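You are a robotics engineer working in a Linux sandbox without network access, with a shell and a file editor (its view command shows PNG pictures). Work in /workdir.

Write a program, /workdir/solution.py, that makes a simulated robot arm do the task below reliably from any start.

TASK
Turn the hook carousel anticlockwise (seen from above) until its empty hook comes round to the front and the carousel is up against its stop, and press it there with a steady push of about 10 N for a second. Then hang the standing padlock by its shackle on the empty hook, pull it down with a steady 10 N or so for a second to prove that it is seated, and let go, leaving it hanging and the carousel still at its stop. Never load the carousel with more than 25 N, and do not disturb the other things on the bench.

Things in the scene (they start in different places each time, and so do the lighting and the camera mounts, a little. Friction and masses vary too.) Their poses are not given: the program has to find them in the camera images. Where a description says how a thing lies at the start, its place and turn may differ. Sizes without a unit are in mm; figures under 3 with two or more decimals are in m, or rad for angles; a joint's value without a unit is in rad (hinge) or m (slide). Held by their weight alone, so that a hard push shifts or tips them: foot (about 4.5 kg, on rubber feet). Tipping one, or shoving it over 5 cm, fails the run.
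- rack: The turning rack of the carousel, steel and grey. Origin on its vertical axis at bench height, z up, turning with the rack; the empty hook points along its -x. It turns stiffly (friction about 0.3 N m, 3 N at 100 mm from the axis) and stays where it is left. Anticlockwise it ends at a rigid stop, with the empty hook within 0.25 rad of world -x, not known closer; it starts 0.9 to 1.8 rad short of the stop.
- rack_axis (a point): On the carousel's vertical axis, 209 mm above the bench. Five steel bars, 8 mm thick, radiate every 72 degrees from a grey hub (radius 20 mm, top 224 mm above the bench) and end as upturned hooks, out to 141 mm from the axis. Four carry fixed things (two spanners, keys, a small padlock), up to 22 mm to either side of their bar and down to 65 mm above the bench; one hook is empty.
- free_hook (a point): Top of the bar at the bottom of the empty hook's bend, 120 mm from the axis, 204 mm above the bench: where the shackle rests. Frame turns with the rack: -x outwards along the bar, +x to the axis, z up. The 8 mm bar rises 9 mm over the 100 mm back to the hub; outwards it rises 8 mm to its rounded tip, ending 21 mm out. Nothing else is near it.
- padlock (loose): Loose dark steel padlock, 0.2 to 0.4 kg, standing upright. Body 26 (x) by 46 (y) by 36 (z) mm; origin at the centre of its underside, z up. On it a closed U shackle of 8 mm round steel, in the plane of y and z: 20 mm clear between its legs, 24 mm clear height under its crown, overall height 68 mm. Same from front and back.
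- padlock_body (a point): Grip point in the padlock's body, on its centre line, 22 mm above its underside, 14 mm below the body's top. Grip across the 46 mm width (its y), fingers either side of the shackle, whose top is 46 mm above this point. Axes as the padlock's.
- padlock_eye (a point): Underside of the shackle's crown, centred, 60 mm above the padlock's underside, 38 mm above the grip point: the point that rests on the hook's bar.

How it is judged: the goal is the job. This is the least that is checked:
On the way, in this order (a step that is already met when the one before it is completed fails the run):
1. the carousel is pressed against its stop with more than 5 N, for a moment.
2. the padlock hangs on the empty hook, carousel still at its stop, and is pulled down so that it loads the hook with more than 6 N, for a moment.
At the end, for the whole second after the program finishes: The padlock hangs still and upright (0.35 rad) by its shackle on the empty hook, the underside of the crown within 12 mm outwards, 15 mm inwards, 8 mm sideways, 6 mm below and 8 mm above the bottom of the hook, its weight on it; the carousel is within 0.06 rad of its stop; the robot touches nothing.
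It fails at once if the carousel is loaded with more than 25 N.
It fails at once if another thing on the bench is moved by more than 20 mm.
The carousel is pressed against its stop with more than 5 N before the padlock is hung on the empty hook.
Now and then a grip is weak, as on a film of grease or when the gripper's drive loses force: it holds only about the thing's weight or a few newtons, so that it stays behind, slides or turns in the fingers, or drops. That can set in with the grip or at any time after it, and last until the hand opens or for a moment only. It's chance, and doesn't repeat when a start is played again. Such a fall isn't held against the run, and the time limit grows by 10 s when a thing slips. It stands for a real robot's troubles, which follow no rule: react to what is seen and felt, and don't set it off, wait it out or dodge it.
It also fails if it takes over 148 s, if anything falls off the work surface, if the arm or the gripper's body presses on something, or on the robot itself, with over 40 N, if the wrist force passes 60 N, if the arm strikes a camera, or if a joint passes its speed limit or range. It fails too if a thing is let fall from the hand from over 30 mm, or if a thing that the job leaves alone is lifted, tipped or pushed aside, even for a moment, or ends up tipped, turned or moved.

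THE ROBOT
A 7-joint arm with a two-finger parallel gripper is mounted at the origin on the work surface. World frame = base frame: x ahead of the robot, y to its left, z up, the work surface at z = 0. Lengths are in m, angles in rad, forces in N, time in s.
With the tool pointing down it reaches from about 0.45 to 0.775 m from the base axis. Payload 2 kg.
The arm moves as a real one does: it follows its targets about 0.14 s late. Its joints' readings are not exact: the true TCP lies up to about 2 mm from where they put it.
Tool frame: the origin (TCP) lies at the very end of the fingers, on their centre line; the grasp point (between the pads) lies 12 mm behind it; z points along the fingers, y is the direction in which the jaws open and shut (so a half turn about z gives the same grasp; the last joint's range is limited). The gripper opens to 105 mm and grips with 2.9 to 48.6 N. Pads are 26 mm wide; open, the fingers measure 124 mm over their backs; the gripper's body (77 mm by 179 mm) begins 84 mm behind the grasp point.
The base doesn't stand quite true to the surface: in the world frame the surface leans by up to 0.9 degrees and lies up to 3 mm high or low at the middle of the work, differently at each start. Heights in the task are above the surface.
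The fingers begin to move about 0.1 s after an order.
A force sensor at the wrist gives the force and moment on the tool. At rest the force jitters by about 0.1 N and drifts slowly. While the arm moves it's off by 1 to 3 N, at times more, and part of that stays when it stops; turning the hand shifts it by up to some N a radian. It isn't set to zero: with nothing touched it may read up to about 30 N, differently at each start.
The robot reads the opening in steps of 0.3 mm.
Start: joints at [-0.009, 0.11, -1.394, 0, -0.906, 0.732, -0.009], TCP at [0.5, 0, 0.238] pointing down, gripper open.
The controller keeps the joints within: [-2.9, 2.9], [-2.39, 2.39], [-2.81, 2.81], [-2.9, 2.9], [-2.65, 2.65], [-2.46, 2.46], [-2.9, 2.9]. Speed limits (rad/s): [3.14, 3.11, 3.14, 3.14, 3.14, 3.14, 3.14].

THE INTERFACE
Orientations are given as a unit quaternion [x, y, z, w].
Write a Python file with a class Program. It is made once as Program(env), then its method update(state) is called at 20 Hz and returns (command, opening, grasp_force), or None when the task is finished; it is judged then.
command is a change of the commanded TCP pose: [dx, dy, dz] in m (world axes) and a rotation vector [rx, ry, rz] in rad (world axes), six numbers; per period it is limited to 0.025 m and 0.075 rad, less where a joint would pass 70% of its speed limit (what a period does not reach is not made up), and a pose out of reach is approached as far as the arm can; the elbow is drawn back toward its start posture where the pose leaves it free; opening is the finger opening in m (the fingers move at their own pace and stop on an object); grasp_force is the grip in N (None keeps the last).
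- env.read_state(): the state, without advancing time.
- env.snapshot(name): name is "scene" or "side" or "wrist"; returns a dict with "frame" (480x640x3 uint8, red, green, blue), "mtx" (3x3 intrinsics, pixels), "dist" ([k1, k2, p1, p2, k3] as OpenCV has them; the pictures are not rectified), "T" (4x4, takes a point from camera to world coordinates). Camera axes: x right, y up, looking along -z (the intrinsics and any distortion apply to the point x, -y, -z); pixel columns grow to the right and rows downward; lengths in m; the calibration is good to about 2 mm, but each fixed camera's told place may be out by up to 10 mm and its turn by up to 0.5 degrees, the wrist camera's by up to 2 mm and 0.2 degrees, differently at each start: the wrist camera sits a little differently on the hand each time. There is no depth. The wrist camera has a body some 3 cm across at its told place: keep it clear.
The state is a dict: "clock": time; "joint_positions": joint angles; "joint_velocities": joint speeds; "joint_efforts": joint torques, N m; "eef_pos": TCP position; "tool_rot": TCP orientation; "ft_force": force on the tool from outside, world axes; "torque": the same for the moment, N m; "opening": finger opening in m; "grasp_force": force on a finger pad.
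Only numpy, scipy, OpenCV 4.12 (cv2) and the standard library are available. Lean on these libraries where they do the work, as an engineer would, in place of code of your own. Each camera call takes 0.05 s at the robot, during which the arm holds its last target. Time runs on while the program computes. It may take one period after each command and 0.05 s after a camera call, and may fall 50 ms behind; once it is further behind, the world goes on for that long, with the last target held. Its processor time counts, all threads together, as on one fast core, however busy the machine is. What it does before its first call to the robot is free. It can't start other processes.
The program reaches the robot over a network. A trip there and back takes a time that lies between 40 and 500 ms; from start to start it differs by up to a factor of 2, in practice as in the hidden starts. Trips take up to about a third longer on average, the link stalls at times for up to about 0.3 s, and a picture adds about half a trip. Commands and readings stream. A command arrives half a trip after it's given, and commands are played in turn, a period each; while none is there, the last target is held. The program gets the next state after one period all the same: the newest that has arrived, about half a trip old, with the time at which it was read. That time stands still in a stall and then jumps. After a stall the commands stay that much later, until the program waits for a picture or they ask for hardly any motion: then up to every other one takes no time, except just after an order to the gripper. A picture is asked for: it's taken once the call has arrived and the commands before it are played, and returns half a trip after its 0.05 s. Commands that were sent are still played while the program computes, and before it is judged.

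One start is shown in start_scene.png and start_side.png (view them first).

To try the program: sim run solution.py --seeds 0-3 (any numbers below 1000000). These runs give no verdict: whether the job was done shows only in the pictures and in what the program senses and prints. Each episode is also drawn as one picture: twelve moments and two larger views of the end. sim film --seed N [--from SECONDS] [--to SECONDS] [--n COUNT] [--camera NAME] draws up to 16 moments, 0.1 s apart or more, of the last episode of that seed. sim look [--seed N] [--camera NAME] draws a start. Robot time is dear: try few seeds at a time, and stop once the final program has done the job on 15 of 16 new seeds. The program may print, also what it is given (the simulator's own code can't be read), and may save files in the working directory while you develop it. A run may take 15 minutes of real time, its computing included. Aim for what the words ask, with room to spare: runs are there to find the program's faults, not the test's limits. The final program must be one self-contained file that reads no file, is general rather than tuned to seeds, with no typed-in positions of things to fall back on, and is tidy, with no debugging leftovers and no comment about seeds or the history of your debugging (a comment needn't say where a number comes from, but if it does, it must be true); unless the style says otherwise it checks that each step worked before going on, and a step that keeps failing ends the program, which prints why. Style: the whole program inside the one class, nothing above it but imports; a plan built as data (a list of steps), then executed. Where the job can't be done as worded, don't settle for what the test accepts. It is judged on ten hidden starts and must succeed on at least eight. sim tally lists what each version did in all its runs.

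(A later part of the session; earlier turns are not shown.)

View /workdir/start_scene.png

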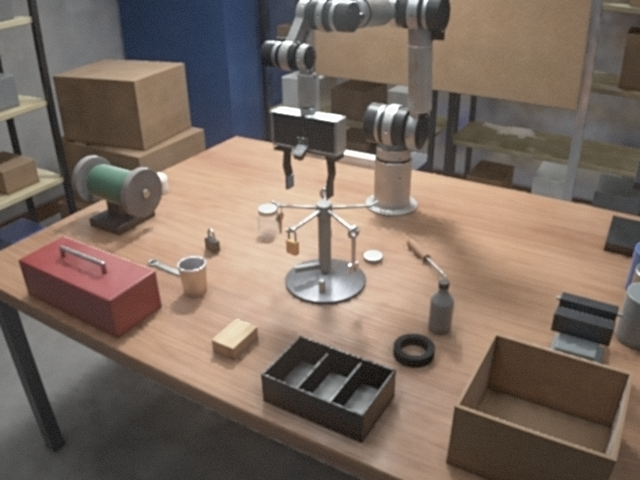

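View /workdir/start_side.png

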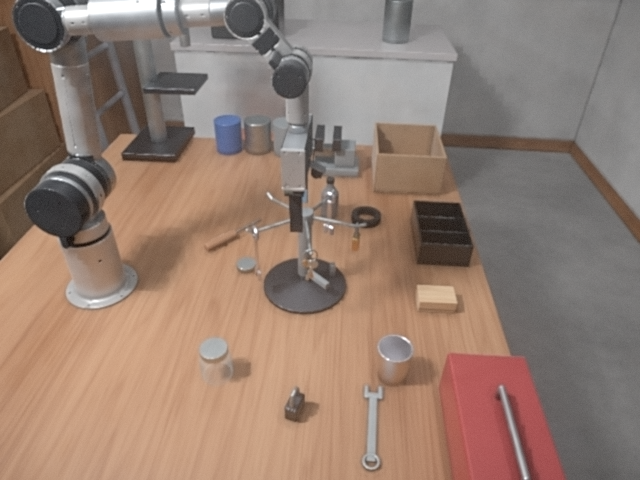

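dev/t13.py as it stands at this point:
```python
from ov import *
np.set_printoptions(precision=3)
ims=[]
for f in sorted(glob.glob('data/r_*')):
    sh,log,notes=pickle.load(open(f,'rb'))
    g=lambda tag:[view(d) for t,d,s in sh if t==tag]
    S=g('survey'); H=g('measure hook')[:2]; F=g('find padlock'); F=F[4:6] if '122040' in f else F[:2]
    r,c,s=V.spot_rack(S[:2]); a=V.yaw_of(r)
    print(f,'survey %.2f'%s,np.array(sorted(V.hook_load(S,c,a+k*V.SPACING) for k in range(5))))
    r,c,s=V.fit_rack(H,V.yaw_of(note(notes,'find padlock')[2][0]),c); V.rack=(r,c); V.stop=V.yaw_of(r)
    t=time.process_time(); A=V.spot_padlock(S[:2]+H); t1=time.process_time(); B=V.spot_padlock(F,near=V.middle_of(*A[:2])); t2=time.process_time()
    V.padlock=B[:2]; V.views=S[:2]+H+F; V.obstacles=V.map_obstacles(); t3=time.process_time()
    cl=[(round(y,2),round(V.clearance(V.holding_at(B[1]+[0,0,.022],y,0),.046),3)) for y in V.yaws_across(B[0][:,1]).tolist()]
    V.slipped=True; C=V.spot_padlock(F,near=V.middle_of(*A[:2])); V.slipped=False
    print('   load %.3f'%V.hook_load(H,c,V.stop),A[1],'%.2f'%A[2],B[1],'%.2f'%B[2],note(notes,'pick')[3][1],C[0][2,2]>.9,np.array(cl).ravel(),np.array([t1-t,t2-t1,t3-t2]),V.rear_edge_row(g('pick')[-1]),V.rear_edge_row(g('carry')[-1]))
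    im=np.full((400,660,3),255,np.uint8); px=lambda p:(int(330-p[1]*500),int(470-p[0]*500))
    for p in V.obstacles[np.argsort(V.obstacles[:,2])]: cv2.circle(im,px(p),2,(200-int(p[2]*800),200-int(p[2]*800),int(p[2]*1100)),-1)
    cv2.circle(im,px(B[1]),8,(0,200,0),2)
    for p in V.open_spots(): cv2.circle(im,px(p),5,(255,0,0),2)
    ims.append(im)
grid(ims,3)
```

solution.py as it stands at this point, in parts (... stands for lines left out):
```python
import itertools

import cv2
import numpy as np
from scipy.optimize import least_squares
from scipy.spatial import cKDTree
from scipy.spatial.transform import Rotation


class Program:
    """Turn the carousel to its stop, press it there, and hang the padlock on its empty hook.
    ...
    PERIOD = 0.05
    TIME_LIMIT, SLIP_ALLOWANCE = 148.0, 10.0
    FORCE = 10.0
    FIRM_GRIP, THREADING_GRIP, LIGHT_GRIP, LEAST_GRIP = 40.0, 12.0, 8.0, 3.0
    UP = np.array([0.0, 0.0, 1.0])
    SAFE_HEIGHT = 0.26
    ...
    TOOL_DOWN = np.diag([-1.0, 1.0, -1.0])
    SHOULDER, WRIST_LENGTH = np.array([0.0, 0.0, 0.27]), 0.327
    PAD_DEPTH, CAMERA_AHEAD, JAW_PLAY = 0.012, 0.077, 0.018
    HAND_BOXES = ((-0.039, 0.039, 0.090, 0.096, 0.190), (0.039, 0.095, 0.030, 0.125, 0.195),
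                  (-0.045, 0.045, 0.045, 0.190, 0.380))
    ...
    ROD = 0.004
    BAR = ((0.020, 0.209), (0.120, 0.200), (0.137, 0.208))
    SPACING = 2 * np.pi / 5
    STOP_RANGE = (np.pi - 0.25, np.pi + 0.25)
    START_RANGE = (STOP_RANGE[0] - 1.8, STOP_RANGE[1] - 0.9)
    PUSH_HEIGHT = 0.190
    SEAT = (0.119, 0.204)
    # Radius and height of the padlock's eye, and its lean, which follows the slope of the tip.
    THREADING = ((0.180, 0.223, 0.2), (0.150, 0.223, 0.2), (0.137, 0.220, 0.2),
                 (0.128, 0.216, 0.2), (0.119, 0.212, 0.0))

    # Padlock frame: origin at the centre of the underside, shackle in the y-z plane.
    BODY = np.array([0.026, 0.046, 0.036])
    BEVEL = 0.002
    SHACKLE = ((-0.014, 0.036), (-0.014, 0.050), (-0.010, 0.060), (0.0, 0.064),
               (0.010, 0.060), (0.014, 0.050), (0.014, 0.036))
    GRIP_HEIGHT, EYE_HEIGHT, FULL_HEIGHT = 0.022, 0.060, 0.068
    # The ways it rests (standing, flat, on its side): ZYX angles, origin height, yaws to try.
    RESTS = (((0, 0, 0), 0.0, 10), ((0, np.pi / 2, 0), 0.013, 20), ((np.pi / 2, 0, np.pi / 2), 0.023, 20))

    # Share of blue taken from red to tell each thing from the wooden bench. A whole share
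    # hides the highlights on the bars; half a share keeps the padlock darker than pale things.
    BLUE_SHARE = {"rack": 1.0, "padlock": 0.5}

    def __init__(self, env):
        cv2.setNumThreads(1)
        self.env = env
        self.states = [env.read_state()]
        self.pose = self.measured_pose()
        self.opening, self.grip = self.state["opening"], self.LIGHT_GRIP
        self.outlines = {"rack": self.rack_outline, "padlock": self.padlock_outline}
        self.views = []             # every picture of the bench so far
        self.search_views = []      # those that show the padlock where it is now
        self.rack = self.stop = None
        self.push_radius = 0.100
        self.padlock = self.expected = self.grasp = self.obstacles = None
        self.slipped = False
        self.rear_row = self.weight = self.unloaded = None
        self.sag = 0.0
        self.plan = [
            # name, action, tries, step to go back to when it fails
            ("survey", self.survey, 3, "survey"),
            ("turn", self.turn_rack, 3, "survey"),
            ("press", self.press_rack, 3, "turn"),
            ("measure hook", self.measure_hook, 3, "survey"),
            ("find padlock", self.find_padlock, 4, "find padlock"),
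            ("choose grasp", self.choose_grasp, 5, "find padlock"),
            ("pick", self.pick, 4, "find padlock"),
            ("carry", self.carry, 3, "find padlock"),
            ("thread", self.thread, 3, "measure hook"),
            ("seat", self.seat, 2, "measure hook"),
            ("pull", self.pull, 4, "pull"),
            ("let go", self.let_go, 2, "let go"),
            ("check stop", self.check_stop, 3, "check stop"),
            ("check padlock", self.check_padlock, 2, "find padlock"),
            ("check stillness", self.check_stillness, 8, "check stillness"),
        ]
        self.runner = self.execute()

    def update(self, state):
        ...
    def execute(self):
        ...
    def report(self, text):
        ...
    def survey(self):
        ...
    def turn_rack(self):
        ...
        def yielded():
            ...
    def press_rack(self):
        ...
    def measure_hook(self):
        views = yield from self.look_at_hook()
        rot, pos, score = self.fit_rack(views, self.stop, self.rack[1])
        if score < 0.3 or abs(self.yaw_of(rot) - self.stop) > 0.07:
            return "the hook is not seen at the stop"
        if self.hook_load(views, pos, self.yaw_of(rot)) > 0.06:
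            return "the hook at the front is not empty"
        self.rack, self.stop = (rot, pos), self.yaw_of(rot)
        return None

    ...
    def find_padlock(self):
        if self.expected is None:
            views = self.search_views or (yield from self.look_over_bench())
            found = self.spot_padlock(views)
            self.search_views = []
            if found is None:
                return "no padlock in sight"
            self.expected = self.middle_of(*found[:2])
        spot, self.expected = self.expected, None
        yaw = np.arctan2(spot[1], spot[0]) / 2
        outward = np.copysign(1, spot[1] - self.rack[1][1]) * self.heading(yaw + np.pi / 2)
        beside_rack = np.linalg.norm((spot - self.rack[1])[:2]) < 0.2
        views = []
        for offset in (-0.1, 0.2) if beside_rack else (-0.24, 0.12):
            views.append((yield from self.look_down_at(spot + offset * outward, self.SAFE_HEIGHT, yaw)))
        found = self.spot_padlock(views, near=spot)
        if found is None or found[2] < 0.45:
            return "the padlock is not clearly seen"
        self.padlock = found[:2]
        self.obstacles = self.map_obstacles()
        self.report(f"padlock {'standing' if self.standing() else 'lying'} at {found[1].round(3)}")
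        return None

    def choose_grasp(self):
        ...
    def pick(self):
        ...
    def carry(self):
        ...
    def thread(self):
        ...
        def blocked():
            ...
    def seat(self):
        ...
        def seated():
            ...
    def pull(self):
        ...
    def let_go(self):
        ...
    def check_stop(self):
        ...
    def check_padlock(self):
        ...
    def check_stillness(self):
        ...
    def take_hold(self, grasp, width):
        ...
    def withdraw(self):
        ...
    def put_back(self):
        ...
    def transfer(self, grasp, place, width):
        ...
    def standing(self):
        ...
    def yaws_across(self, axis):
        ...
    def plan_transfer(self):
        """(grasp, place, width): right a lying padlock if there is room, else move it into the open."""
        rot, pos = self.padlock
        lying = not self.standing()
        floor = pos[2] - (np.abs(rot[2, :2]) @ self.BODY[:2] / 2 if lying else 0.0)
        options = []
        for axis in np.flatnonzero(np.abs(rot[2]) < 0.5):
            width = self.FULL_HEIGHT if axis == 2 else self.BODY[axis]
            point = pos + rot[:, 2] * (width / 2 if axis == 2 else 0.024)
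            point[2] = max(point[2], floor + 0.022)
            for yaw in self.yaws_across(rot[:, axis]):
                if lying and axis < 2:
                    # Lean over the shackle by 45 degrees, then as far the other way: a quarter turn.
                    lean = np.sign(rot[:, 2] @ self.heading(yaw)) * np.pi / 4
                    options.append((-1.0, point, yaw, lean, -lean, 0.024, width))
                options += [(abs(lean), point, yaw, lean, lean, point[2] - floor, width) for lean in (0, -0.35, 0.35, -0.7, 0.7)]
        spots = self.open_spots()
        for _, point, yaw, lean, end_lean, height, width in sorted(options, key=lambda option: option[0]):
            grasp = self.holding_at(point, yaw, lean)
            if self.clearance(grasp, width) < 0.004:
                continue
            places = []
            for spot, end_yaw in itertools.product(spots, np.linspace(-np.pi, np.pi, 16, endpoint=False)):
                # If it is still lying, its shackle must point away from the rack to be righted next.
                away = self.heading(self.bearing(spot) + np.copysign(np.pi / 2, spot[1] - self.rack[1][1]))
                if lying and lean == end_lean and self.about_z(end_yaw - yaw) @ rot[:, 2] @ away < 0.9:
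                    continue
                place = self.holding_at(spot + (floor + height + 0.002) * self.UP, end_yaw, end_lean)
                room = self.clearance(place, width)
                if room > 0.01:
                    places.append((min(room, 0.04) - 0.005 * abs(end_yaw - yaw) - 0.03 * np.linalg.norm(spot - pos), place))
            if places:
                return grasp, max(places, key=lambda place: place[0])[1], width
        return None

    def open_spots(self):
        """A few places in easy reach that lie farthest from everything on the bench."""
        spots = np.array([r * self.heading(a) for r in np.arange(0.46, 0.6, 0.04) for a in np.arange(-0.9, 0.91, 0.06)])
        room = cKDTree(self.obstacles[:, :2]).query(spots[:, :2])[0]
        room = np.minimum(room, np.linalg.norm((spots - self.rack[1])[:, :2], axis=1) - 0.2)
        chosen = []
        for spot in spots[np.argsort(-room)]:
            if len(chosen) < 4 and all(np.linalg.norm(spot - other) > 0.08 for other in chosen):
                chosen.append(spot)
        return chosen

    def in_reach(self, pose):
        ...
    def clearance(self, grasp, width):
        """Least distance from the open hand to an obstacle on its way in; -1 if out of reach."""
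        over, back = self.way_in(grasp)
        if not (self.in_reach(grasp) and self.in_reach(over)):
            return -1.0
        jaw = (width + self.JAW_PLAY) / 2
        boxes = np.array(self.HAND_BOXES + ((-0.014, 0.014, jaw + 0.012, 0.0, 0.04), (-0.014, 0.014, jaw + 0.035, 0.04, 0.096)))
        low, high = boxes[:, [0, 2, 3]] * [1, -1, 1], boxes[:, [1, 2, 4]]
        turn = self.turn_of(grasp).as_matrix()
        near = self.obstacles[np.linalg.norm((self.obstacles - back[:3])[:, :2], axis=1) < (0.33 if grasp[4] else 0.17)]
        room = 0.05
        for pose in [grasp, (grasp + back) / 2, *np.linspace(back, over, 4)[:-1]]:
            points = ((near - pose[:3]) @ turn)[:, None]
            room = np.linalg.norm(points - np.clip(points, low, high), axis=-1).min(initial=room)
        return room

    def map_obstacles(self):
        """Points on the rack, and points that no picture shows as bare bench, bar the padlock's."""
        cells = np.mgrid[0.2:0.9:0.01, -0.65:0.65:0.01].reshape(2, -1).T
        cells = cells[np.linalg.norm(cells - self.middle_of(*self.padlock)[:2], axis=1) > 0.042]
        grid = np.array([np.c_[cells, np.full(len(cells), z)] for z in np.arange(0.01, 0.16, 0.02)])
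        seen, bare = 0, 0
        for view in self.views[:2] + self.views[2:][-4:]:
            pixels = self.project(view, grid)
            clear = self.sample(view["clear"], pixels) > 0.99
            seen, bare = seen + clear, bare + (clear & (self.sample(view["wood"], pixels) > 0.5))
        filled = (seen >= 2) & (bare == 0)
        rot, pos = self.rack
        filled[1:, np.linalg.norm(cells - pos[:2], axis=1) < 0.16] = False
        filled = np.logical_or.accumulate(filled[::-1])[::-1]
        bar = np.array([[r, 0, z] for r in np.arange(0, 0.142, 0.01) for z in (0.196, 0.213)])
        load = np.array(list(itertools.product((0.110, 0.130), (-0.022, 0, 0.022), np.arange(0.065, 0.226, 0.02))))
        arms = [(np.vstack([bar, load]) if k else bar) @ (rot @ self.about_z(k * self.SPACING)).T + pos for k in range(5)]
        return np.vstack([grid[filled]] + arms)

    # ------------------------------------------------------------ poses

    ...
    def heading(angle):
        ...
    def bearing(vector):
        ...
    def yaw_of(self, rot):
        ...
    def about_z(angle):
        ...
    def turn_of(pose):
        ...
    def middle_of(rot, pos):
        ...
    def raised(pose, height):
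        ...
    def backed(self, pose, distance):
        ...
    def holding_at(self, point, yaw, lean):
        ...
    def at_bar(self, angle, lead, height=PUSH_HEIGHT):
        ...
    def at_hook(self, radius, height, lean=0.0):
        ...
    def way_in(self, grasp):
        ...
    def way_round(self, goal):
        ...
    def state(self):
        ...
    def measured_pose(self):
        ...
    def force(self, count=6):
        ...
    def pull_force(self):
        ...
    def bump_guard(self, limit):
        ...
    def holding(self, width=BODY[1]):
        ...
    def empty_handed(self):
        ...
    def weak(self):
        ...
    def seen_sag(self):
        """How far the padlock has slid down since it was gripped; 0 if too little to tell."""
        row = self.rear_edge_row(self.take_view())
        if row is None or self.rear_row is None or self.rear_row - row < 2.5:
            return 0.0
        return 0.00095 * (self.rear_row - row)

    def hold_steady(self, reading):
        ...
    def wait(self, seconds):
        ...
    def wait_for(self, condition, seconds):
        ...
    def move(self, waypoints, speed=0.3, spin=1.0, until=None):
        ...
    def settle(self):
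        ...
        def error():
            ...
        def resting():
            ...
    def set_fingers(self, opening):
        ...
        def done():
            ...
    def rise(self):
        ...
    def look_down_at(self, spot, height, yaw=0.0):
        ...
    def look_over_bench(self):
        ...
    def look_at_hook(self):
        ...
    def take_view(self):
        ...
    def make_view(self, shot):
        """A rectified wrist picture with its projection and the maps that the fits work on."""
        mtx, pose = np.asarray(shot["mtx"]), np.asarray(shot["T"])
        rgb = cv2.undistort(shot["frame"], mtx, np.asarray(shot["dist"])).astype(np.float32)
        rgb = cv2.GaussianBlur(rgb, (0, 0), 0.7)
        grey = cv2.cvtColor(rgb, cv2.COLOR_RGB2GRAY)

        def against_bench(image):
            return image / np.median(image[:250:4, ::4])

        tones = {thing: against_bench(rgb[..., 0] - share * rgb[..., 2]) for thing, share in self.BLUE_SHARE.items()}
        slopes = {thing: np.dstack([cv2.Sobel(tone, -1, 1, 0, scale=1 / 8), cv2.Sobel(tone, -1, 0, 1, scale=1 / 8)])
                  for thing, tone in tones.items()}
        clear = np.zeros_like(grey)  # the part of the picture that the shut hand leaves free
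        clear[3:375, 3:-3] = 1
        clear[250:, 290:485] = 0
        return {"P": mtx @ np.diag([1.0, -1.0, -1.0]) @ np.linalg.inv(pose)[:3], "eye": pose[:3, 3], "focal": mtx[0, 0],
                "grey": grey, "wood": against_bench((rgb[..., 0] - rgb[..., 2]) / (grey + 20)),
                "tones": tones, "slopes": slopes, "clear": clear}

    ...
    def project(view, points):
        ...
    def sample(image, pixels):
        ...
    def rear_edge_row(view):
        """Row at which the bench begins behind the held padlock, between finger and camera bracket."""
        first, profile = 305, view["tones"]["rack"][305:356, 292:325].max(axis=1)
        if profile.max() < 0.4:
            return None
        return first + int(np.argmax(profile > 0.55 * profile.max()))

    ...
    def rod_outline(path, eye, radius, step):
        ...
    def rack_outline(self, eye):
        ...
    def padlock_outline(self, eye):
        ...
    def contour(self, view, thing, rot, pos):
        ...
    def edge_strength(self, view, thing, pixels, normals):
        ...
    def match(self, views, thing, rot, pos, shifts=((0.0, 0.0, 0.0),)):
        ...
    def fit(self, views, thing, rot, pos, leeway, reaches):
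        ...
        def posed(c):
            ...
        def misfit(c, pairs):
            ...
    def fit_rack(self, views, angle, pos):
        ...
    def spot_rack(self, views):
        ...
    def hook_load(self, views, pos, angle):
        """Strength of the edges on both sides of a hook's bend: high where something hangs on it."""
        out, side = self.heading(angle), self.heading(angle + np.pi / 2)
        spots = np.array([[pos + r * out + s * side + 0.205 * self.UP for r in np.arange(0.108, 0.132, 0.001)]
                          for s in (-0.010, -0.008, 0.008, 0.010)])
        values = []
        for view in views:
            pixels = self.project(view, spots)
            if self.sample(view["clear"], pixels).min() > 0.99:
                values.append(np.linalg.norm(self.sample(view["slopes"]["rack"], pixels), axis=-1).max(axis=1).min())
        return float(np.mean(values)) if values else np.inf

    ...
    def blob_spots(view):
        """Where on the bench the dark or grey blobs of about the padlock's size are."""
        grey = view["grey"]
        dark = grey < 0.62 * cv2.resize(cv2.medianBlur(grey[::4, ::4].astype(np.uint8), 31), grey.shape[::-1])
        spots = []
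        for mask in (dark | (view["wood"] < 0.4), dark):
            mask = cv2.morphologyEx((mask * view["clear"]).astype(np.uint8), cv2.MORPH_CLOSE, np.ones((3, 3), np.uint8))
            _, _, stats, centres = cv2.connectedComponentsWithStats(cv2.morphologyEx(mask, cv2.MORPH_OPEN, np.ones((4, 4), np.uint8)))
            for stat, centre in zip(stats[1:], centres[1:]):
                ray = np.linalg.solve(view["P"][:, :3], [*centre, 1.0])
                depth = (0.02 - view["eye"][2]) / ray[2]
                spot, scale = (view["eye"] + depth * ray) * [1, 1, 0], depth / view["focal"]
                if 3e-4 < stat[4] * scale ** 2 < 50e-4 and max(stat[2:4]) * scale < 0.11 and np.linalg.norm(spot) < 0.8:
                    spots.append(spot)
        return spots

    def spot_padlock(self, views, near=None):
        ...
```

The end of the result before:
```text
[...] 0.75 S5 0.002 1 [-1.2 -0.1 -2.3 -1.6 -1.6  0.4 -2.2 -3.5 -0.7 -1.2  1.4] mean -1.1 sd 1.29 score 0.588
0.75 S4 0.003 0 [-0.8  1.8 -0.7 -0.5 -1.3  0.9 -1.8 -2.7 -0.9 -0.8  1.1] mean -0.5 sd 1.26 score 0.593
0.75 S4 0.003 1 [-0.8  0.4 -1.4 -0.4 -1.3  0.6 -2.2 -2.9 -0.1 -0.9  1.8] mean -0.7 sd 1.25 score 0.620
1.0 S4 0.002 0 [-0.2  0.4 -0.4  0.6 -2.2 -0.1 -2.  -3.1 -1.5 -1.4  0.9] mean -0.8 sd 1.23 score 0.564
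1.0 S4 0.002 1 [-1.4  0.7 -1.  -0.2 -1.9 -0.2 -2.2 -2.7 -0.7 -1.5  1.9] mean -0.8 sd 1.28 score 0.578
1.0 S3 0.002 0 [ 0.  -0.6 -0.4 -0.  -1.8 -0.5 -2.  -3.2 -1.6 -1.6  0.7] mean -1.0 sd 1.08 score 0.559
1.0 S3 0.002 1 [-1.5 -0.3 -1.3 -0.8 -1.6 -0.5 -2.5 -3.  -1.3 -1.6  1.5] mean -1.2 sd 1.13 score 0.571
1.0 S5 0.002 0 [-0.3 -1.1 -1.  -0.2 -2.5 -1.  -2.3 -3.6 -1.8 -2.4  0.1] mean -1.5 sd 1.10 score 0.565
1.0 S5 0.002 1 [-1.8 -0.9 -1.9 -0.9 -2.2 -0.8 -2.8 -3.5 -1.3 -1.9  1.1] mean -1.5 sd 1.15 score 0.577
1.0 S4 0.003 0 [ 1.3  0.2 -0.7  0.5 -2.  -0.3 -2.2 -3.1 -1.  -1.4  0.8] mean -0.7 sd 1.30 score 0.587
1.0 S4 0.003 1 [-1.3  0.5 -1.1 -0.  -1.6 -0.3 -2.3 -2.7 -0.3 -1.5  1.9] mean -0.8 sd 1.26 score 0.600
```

```bash
cd /workdir; python3 - <<'E'
s=open('solution.py').read()
def R(a,b):
    global s
    assert s.count(a)==1,(a,s.count(a)); s=s.replace(a,b)
R('''    # Share of blue taken from red to tell each thing from the wooden bench. A whole share
    # hides the highlights on the bars; half a share keeps the padlock darker than pale things.
    BLUE_SHARE = {"rack": 1.0, "padlock": 0.5}''','''    # Share of blue taken from red to tell each thing from the wooden bench. A whole share hides
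    # the highlights on the bars; a smaller one also tells the dark padlock from pale things.
    BLUE_SHARE = {"rack": 1.0, "padlock": 0.78}''')
R("BEVEL = 0.002","BEVEL = 0.003")
R('''        if self.hook_load(views, pos, self.yaw_of(rot)) > 0.06:
            return "the hook at the front is not empty"
''','')
R("float(np.mean(values)) if values","float(np.median(values)) if values")
R('''        def against_bench(image):
            return image / np.median(image[:250:4, ::4])
''','''        light = grey / np.maximum(cv2.resize(cv2.medianBlur(grey[::4, ::4].astype(np.uint8), 31), grey.shape[::-1]), 1)

        def against_bench(image):
            return image / np.median(image[:250:4, ::4])
''')
R('''cv2.COLOR_RGB2GRAY)

        light''','''cv2.COLOR_RGB2GRAY)
        light''')
R('"grey": grey, "wood"','"light": light, "wood"')
R('''        grey = view["grey"]
        dark = grey < 0.62 * cv2.resize(cv2.medianBlur(grey[::4, ::4].astype(np.uint8), 31), grey.shape[::-1])
''','''        dark = view["light"] < 0.62
''')
R('''        cells = np.mgrid[0.2:0.9:0.01, -0.65:0.65:0.01].reshape(2, -1).T
        cells = cells[np.linalg.norm(cells - self.middle_of(*self.padlock)[:2], axis=1) > 0.042]
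''','''        cells = np.mgrid[0.2:0.9:0.01, -0.65:0.65:0.01].reshape(2, -1).T
        cells = cells[np.linalg.norm(cells - self.middle_of(*self.padlock)[:2], axis=1) > 0.06]
''')
R('''        for view in self.views[:2] + self.views[2:][-4:]:
            pixels = self.project(view, grid)
            clear = self.sample(view["clear"], pixels) > 0.99
            seen, bare = seen + clear, bare + (clear & (self.sample(view["wood"], pixels) > 0.5))
        filled = (seen >= 2) & (bare == 0)
''','''        for view in self.views:
            pixels = self.project(view, grid)
            bench = cv2.erode(((view["wood"] > 0.5) & (view["light"] > 0.62)).astype(np.float32), np.ones((4, 4)))
            clear = self.sample(view["clear"], pixels) > 0.99
            seen, bare = seen + clear, bare + (clear & (self.sample(bench, pixels) > 0.5))
        filled = (seen >= 2) & (bare == 0)
''')
R('''        first, profile = 305, view["tones"]["rack"][305:356, 292:325].max(axis=1)
        if profile.max() < 0.4:
            return None
        return first + int(np.argmax(profile > 0.55 * profile.max()))''','''        rows = np.arange(305, 356)
        profile = np.maximum.accumulate(view["wood"][rows, 292:325].max(axis=1))
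        return float(np.interp(0.6 * profile[-1], profile, rows)) if profile[-1] > 0.6 else None''')
R("self.rear_row - row < 2.5","self.rear_row - row < 3.0")
R('''        """A few places in easy reach that lie farthest from everything on the bench."""
        spots = np.array([r * self.heading(a) for r in np.arange(0.46, 0.6, 0.04) for a in np.arange(-0.9, 0.91, 0.06)])
        room = cKDTree(self.obstacles[:, :2]).query(spots[:, :2])[0]
        room = np.minimum(room, np.linalg.norm((spots - self.rack[1])[:, :2], axis=1) - 0.2)
''','''        """A few roomy places in easy reach, by preference near the padlock's first place."""
        spots = np.array([r * self.heading(a) for r in np.arange(0.46, 0.63, 0.04) for a in np.arange(-0.9, 0.91, 0.05)])
        room = np.minimum(cKDTree(self.obstacles[:, :2]).query(spots[:, :2])[0], 0.13)
        room = np.minimum(room, np.linalg.norm((spots - self.rack[1])[:, :2], axis=1) - 0.2)
        room -= 0.15 * np.linalg.norm((spots - self.first_place)[:, :2], axis=1)
''')
R("len(chosen) < 4 and all(np.linalg.norm(spot - other) > 0.08","len(chosen) < 3 and all(np.linalg.norm(spot - other) > 0.06")
R("self.padlock = self.expected = self.grasp","self.padlock = self.first_place = self.expected = self.grasp")
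R('''        self.padlock = found[:2]
''','''        self.padlock = found[:2]
        if self.first_place is None:
            self.first_place = found[1]
''')
R("spot + (floor + height + 0.002) * self.UP","spot + (self.first_place[2] + height + 0.002) * self.UP")
R('''places.append((min(room, 0.04) - 0.005 * abs(end_yaw - yaw) - 0.03 * np.linalg.norm(spot - pos), place))''','''places.append((min(room, 0.04) - 0.005 * abs(end_yaw - yaw), place))''')
open('solution.py','w').write(s)
s=open('dev/t13.py').read()
s=s.replace("V.padlock=B[:2];","V.padlock=B[:2]; V.first_place=B[1];")
s=s.replace("    print('   load","    V2=V.blob_spots; V.blob_spots=lambda v:[x for x in V2(v) if np.linalg.norm(x-B[1])>.06]; print('   false',V.spot_padlock(S[:2]+H)[1:]); V.blob_spots=V2\n    print('   load")
open('dev/t13.py','w').write(s)
E
cd dev; python3 t13.py
```

View /workdir/dev/m.png

```text
data/r_111627.pkl survey 0.51 [0.019 0.102 0.128 0.131 0.132]
   false (array([ 0.692,  0.288, -0.   ]), 0.3571395158513245)
   load 0.007 [ 0.465 -0.349 -0.003] 0.62 [ 0.466 -0.349 -0.005] 0.58 [ 0.467 -0.349 -0.004] True [-0.67  0.05  2.47 -1.  ] [2.21  0.494 0.092] None 333.86784275369155
data/r_122040.pkl survey 0.49 [0.097 0.124 0.131 0.137   inf]
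   false (array([ 0.663,  0.294, -0.002]), 0.33665551597040916)
   load 0.010 [0.586 0.351 0.001] 0.58 [0.587 0.35  0.004] 0.58 [0.588 0.349 0.002] True [-1.35   0.026  1.79   0.027] [1.587 0.349 0.069] 342.20044905527993 342.6538292944716
data/r_136187.pkl survey 0.42 [0.026 0.104 0.128 0.161   inf]
   false (array([ 0.533, -0.459,  0.001]), 0.34787557394839114)
   load 0.006 [0.416 0.308 0.004] 0.64 [0.417 0.308 0.007] 0.51 [0.417 0.308 0.007] True [-0.4    0.049  2.74   0.05 ] [2.31  0.326 0.063] 331.82684685660604 331.70517662989903
data/r_163340.pkl survey 0.48 [0.004 0.158 0.168   inf   inf]
   false (array([ 0.68 ,  0.327, -0.001]), 0.31287428577287385)
   load 0.013 [0.459 0.397 0.002] 0.66 [0.46  0.396 0.005] 0.60 [0.459 0.395 0.005] True [-0.37  0.05  2.77  0.05] [2.3   0.291 0.06 ] 335.01850297985783 334.58737458764006
data/r_198780.pkl survey 0.55 [0.012 0.114 0.144 0.156 0.166]
   false (array([ 0.37 ,  0.083, -0.003]), 0.25721957589235983)
   load 0.078 [0.449 0.363 0.002] 0.75 [0.449 0.364 0.001] 0.72 [0.449 0.364 0.001] True [-3.11 -1.    0.03  0.05] [2.186 0.438 0.064] 337.0414604669793 335.7907457072075
data/r_253618.pkl survey 0.53 [0.085 0.103 0.112 0.137   inf]
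   false (array([ 0.663, -0.247, -0.   ]), 0.2634513537981727)
   load 0.014 [ 0.522 -0.292  0.004] 0.65 [ 0.522 -0.292  0.005] 0.55 [ 0.522 -0.292  0.004] True [-1.86  0.05  1.28  0.05] [1.476 0.184 0.039] 334.4964100370592 332.05305343871873
data/r_278924.pkl survey 0.54 [0.067 0.101 0.151   inf   inf]
   false (array([ 0.679,  0.314, -0.   ]), 0.35428429082963797)
   load 0.008 [0.498 0.248 0.003] 0.66 [0.499 0.247 0.003] 0.59 [0.499 0.247 0.003] True [-2.48  -1.     0.66   0.022] [1.504 0.26  0.037] 338.28666732972994 335.7826444007298
data/r_314370.pkl survey 0.50 [0.048 0.121 0.131 0.133 0.15 ]
   false (array([ 0.368,  0.064, -0.009]), 0.29551644398018206)
   load 0.014 [ 0.59  -0.272  0.003] 0.58 [ 0.591 -0.272  0.003] 0.56 [ 0.591 -0.273  0.002] True [-1.85  0.    1.29  0.  ] [1.225 0.18  0.039] 339.09723765928896 340.17608701232035
data/r_380532.pkl survey 0.51 [0.008 0.122 0.135 0.154 0.174]
   false (array([ 0.662,  0.314, -0.004]), 0.3684588673778277)
   load 0.007 [ 0.437 -0.459 -0.001] 0.54 [ 0.437 -0.456  0.   ] 0.62 [ 0.437 -0.456 -0.   ] True [-0.69   0.031  2.45  -1.   ] [1.743 0.264 0.041] 338.31721145351275 338.60748566382927
data/r_637936.pkl survey 0.48 [0.006 0.138 0.181   inf   inf]
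   false (array([ 0.704,  0.281, -0.002]), 0.30999189529685056)
   load 0.009 [ 0.529 -0.36   0.   ] 0.67 [ 0.53  -0.361 -0.   ] 0.62 [ 0.529 -0.361 -0.001] True [-1.93  0.    1.22  0.  ] [1.564 0.211 0.038] 334.18456635388446 335.3163395188464
data/r_9841.pkl survey 0.40 [0.006 0.127 0.139   inf   inf]
   false (array([0.397, 0.054, 0.003]), 0.3466548730043487)
   load 0.009 [ 0.39  -0.245  0.005] 0.68 [ 0.39  -0.245  0.004] 0.60 [ 0.39  -0.245  0.003] True [-2.07  0.    1.07  0.  ] [2.611 0.37  0.057] 336.4286864291378 338.07741231104285
```

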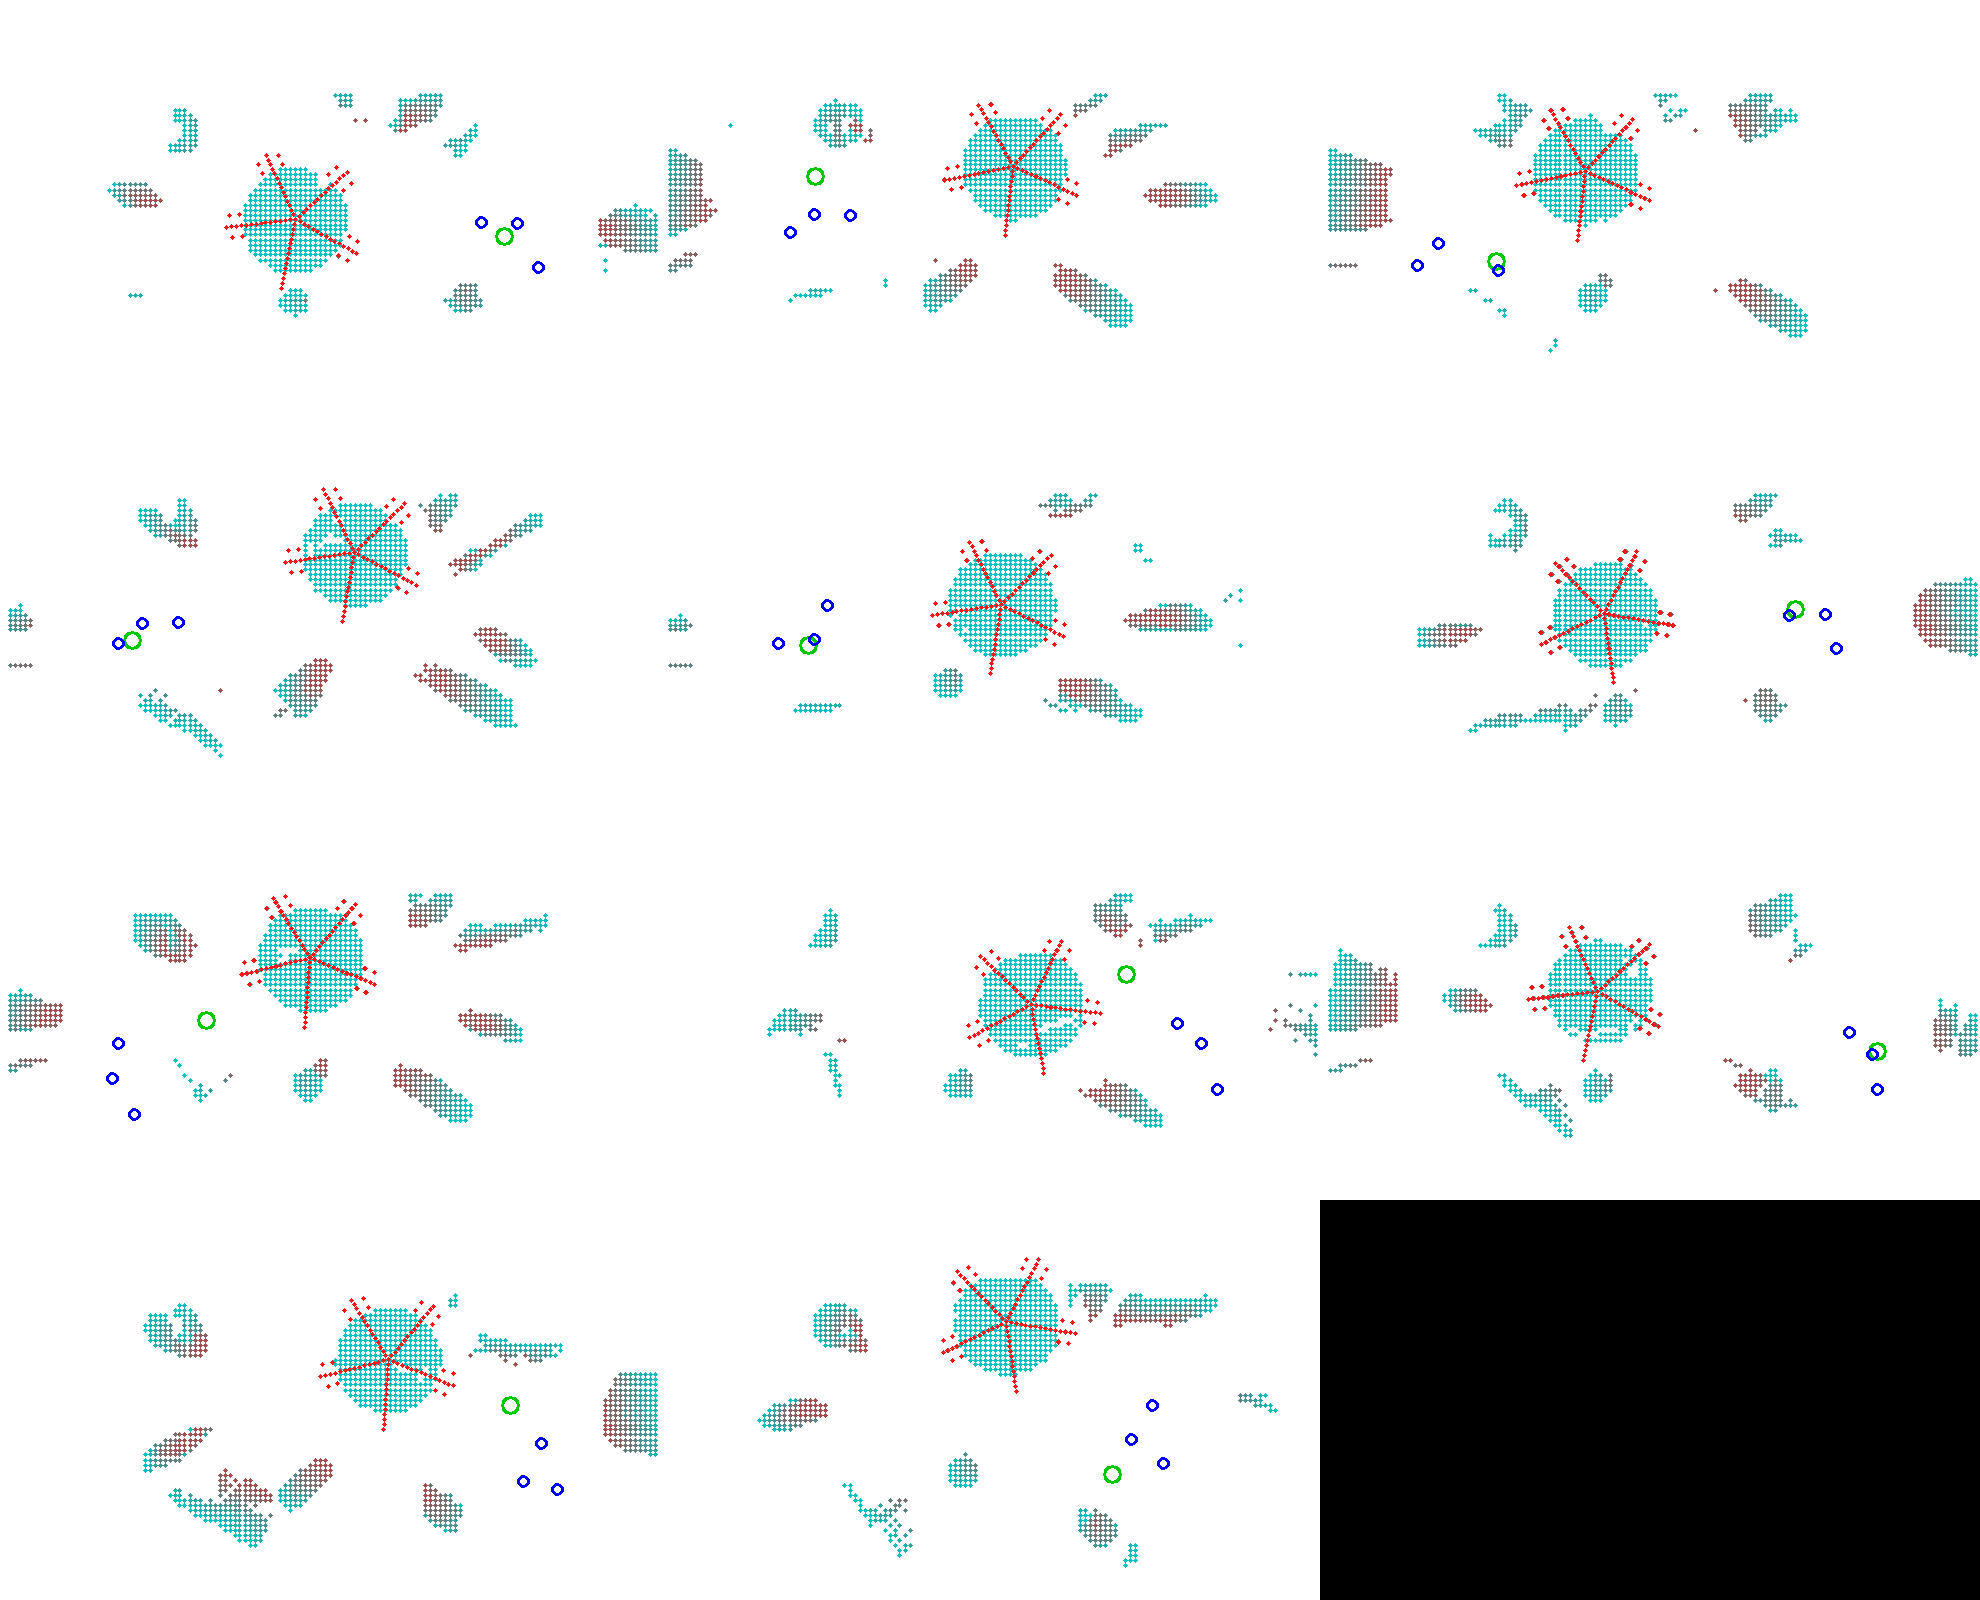

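```bash
cd /workdir; python3 - <<'E'
s=open('solution.py').read()
def R(a,b):
    global s
    assert s.count(a)==1,(a,s.count(a)); s=s.replace(a,b)
i=s.index("    def map_obstacles"); j=s.index("        bar = np.array([[r, 0, z]")
s=s[:i]+'''    def map_obstacles(self):
        """Points on the rack, and points that no picture shows as bare bench, bar the padlock's."""
        rot, pos = self.rack
        grid = np.moveaxis(np.mgrid[0.2:0.9:0.01, -0.65:0.65:0.01, 0.01:0.16:0.02], 0, -1)
        seen, bare = 0, 0
        for view in self.views:
            pixels = self.project(view, grid).reshape(len(grid), -1, 2)
            bench = cv2.erode(((view["wood"] > 0.5) & (view["light"] > 0.62)).astype(np.float32), np.ones((4, 4)))
            clear = self.sample(view["clear"], pixels) > 0.99
            seen, bare = seen + clear, bare + (clear & (self.sample(bench, pixels) > 0.5))
        filled = ((seen >= 2) & (bare == 0)).reshape(grid.shape[:3])
        filled[..., 1:] = binary_opening(filled[..., 1:], np.ones((3, 3, 1)))  # what is thin lies flat
        filled &= (np.linalg.norm((grid - pos)[..., :2], axis=-1) > 0.16) | (grid[..., 2] < 0.02)
        filled &= np.linalg.norm((grid - self.middle_of(*self.padlock))[..., :2], axis=-1) > 0.05
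        filled = np.logical_or.accumulate(filled[..., ::-1], axis=2)[..., ::-1]
'''+s[j:]
R("from scipy.optimize","from scipy.ndimage import binary_opening\nfrom scipy.optimize")
R("((-0.014, 0.014, jaw + 0.012, 0.0, 0.04), (-0.014, 0.014, jaw + 0.035, 0.04, 0.096))","((-0.014, 0.014, jaw + 0.011, 0.0, 0.085), (-0.014, 0.014, jaw + 0.045, 0.085, 0.096))")
R("profile[-1] > 0.6 else","profile[-1] > 0.45 else")
R("self.rear_row - row < 3.0","self.rear_row - row < 3.5")
open('solution.py','w').write(s)
s=open('dev/t13.py').read()
s='\n'.join(l for l in s.split('\n') if 'V2=V.blob' not in l)
s=s.replace("    im=np.full","    if max(c[1] for c in cl)<.004:\n        print(V.plan_transfer()); o=V.obstacles; V.obstacles=o[-300:]; print([V.clearance(V.holding_at(B[1]+[0,0,.022],y,0),.046) for y in V.yaws_across(B[0][:,1])]); V.obstacles=o\n    im=np.full")
open('dev/t13.py','w').write(s)
E
cd dev; python3 t13.py | grep -v survey | cut -c 80-
cat > hack.txt <<'E'

_P2=Program
class Program(_P2):
    """dev only: emulate weak grips by overriding the gripper order"""
    _n=0; _done=False; _k=0
    def _hack(s,r):
        mode=_MODES[int(abs(s._log[0][0]['ft_force'][0])*1e5)] if isinstance(_MODES,dict) else _MODES
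        tag,at,kind=mode
        c,o,g=r
        if s._tag==tag and not s._done:
            s._n+=1
            if s._n>=at:
                s._k+=1
                if s._k==1: print('   INJECT',mode,s.state['clock'],s.pose.round(3))
                if kind=='drop':
                    o=.06
                    if s._k>=7: s._done=True
                elif kind=='weak': g=2.9
                else:
                    o=.0475
                    if s._k>=kind: s._done=True
        if s._k and kind=='weak' and o>.05: s._done=True
        return c,o,g
E

```

```text
0.349 -0.004] True [-0.67  0.05  2.47 -1.  ] [2.219 0.329 0.058] 336.8137159574592 333.86784275369155
002] True [-1.35   0.031  1.79   0.031] [2.673 0.476 0.086] 342.20044905527993 342.6538292944716
007] True [-0.4    0.049  2.74   0.05 ] [1.743 0.187 0.053] 331.82684685660604 331.70517662989903
005] True [-0.37  0.05  2.77  0.05] [1.389 0.221 0.044] 335.01850297985783 334.58737458764006
001] True [-3.11 -1.    0.03  0.05] [1.648 0.262 0.059] 337.0414604669793 335.7907457072075
0.292  0.004] True [-1.86  0.05  1.28  0.05] [1.758 0.19  0.046] 334.4964100370592 332.05305343871873
003] True [-2.48  -1.     0.66   0.022] [1.931 0.2   0.051] 338.28666732972994 335.7826444007298
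0.273  0.002] True [-1.85  0.    1.29  0.  ] [2.135 0.344 0.067] 339.09723765928896 340.17608701232035
,  0.017, -0.393,  0.   ,  0.   ]), np.float64(0.026))

0.456 -0.   ] True [-0.69  0.04  2.45 -1.  ] [2.438 0.42  0.062] 338.31721145351275 338.60748566382927
0.361 -0.001] True [-1.93   0.05   1.22   0.025] [1.164 0.225 0.043] 334.18456635388446 335.3163395188464
0.245  0.003] True [-2.07   0.011  1.07   0.011] [2.44  0.343 0.062] 336.4286864291378 338.07741231104285
```

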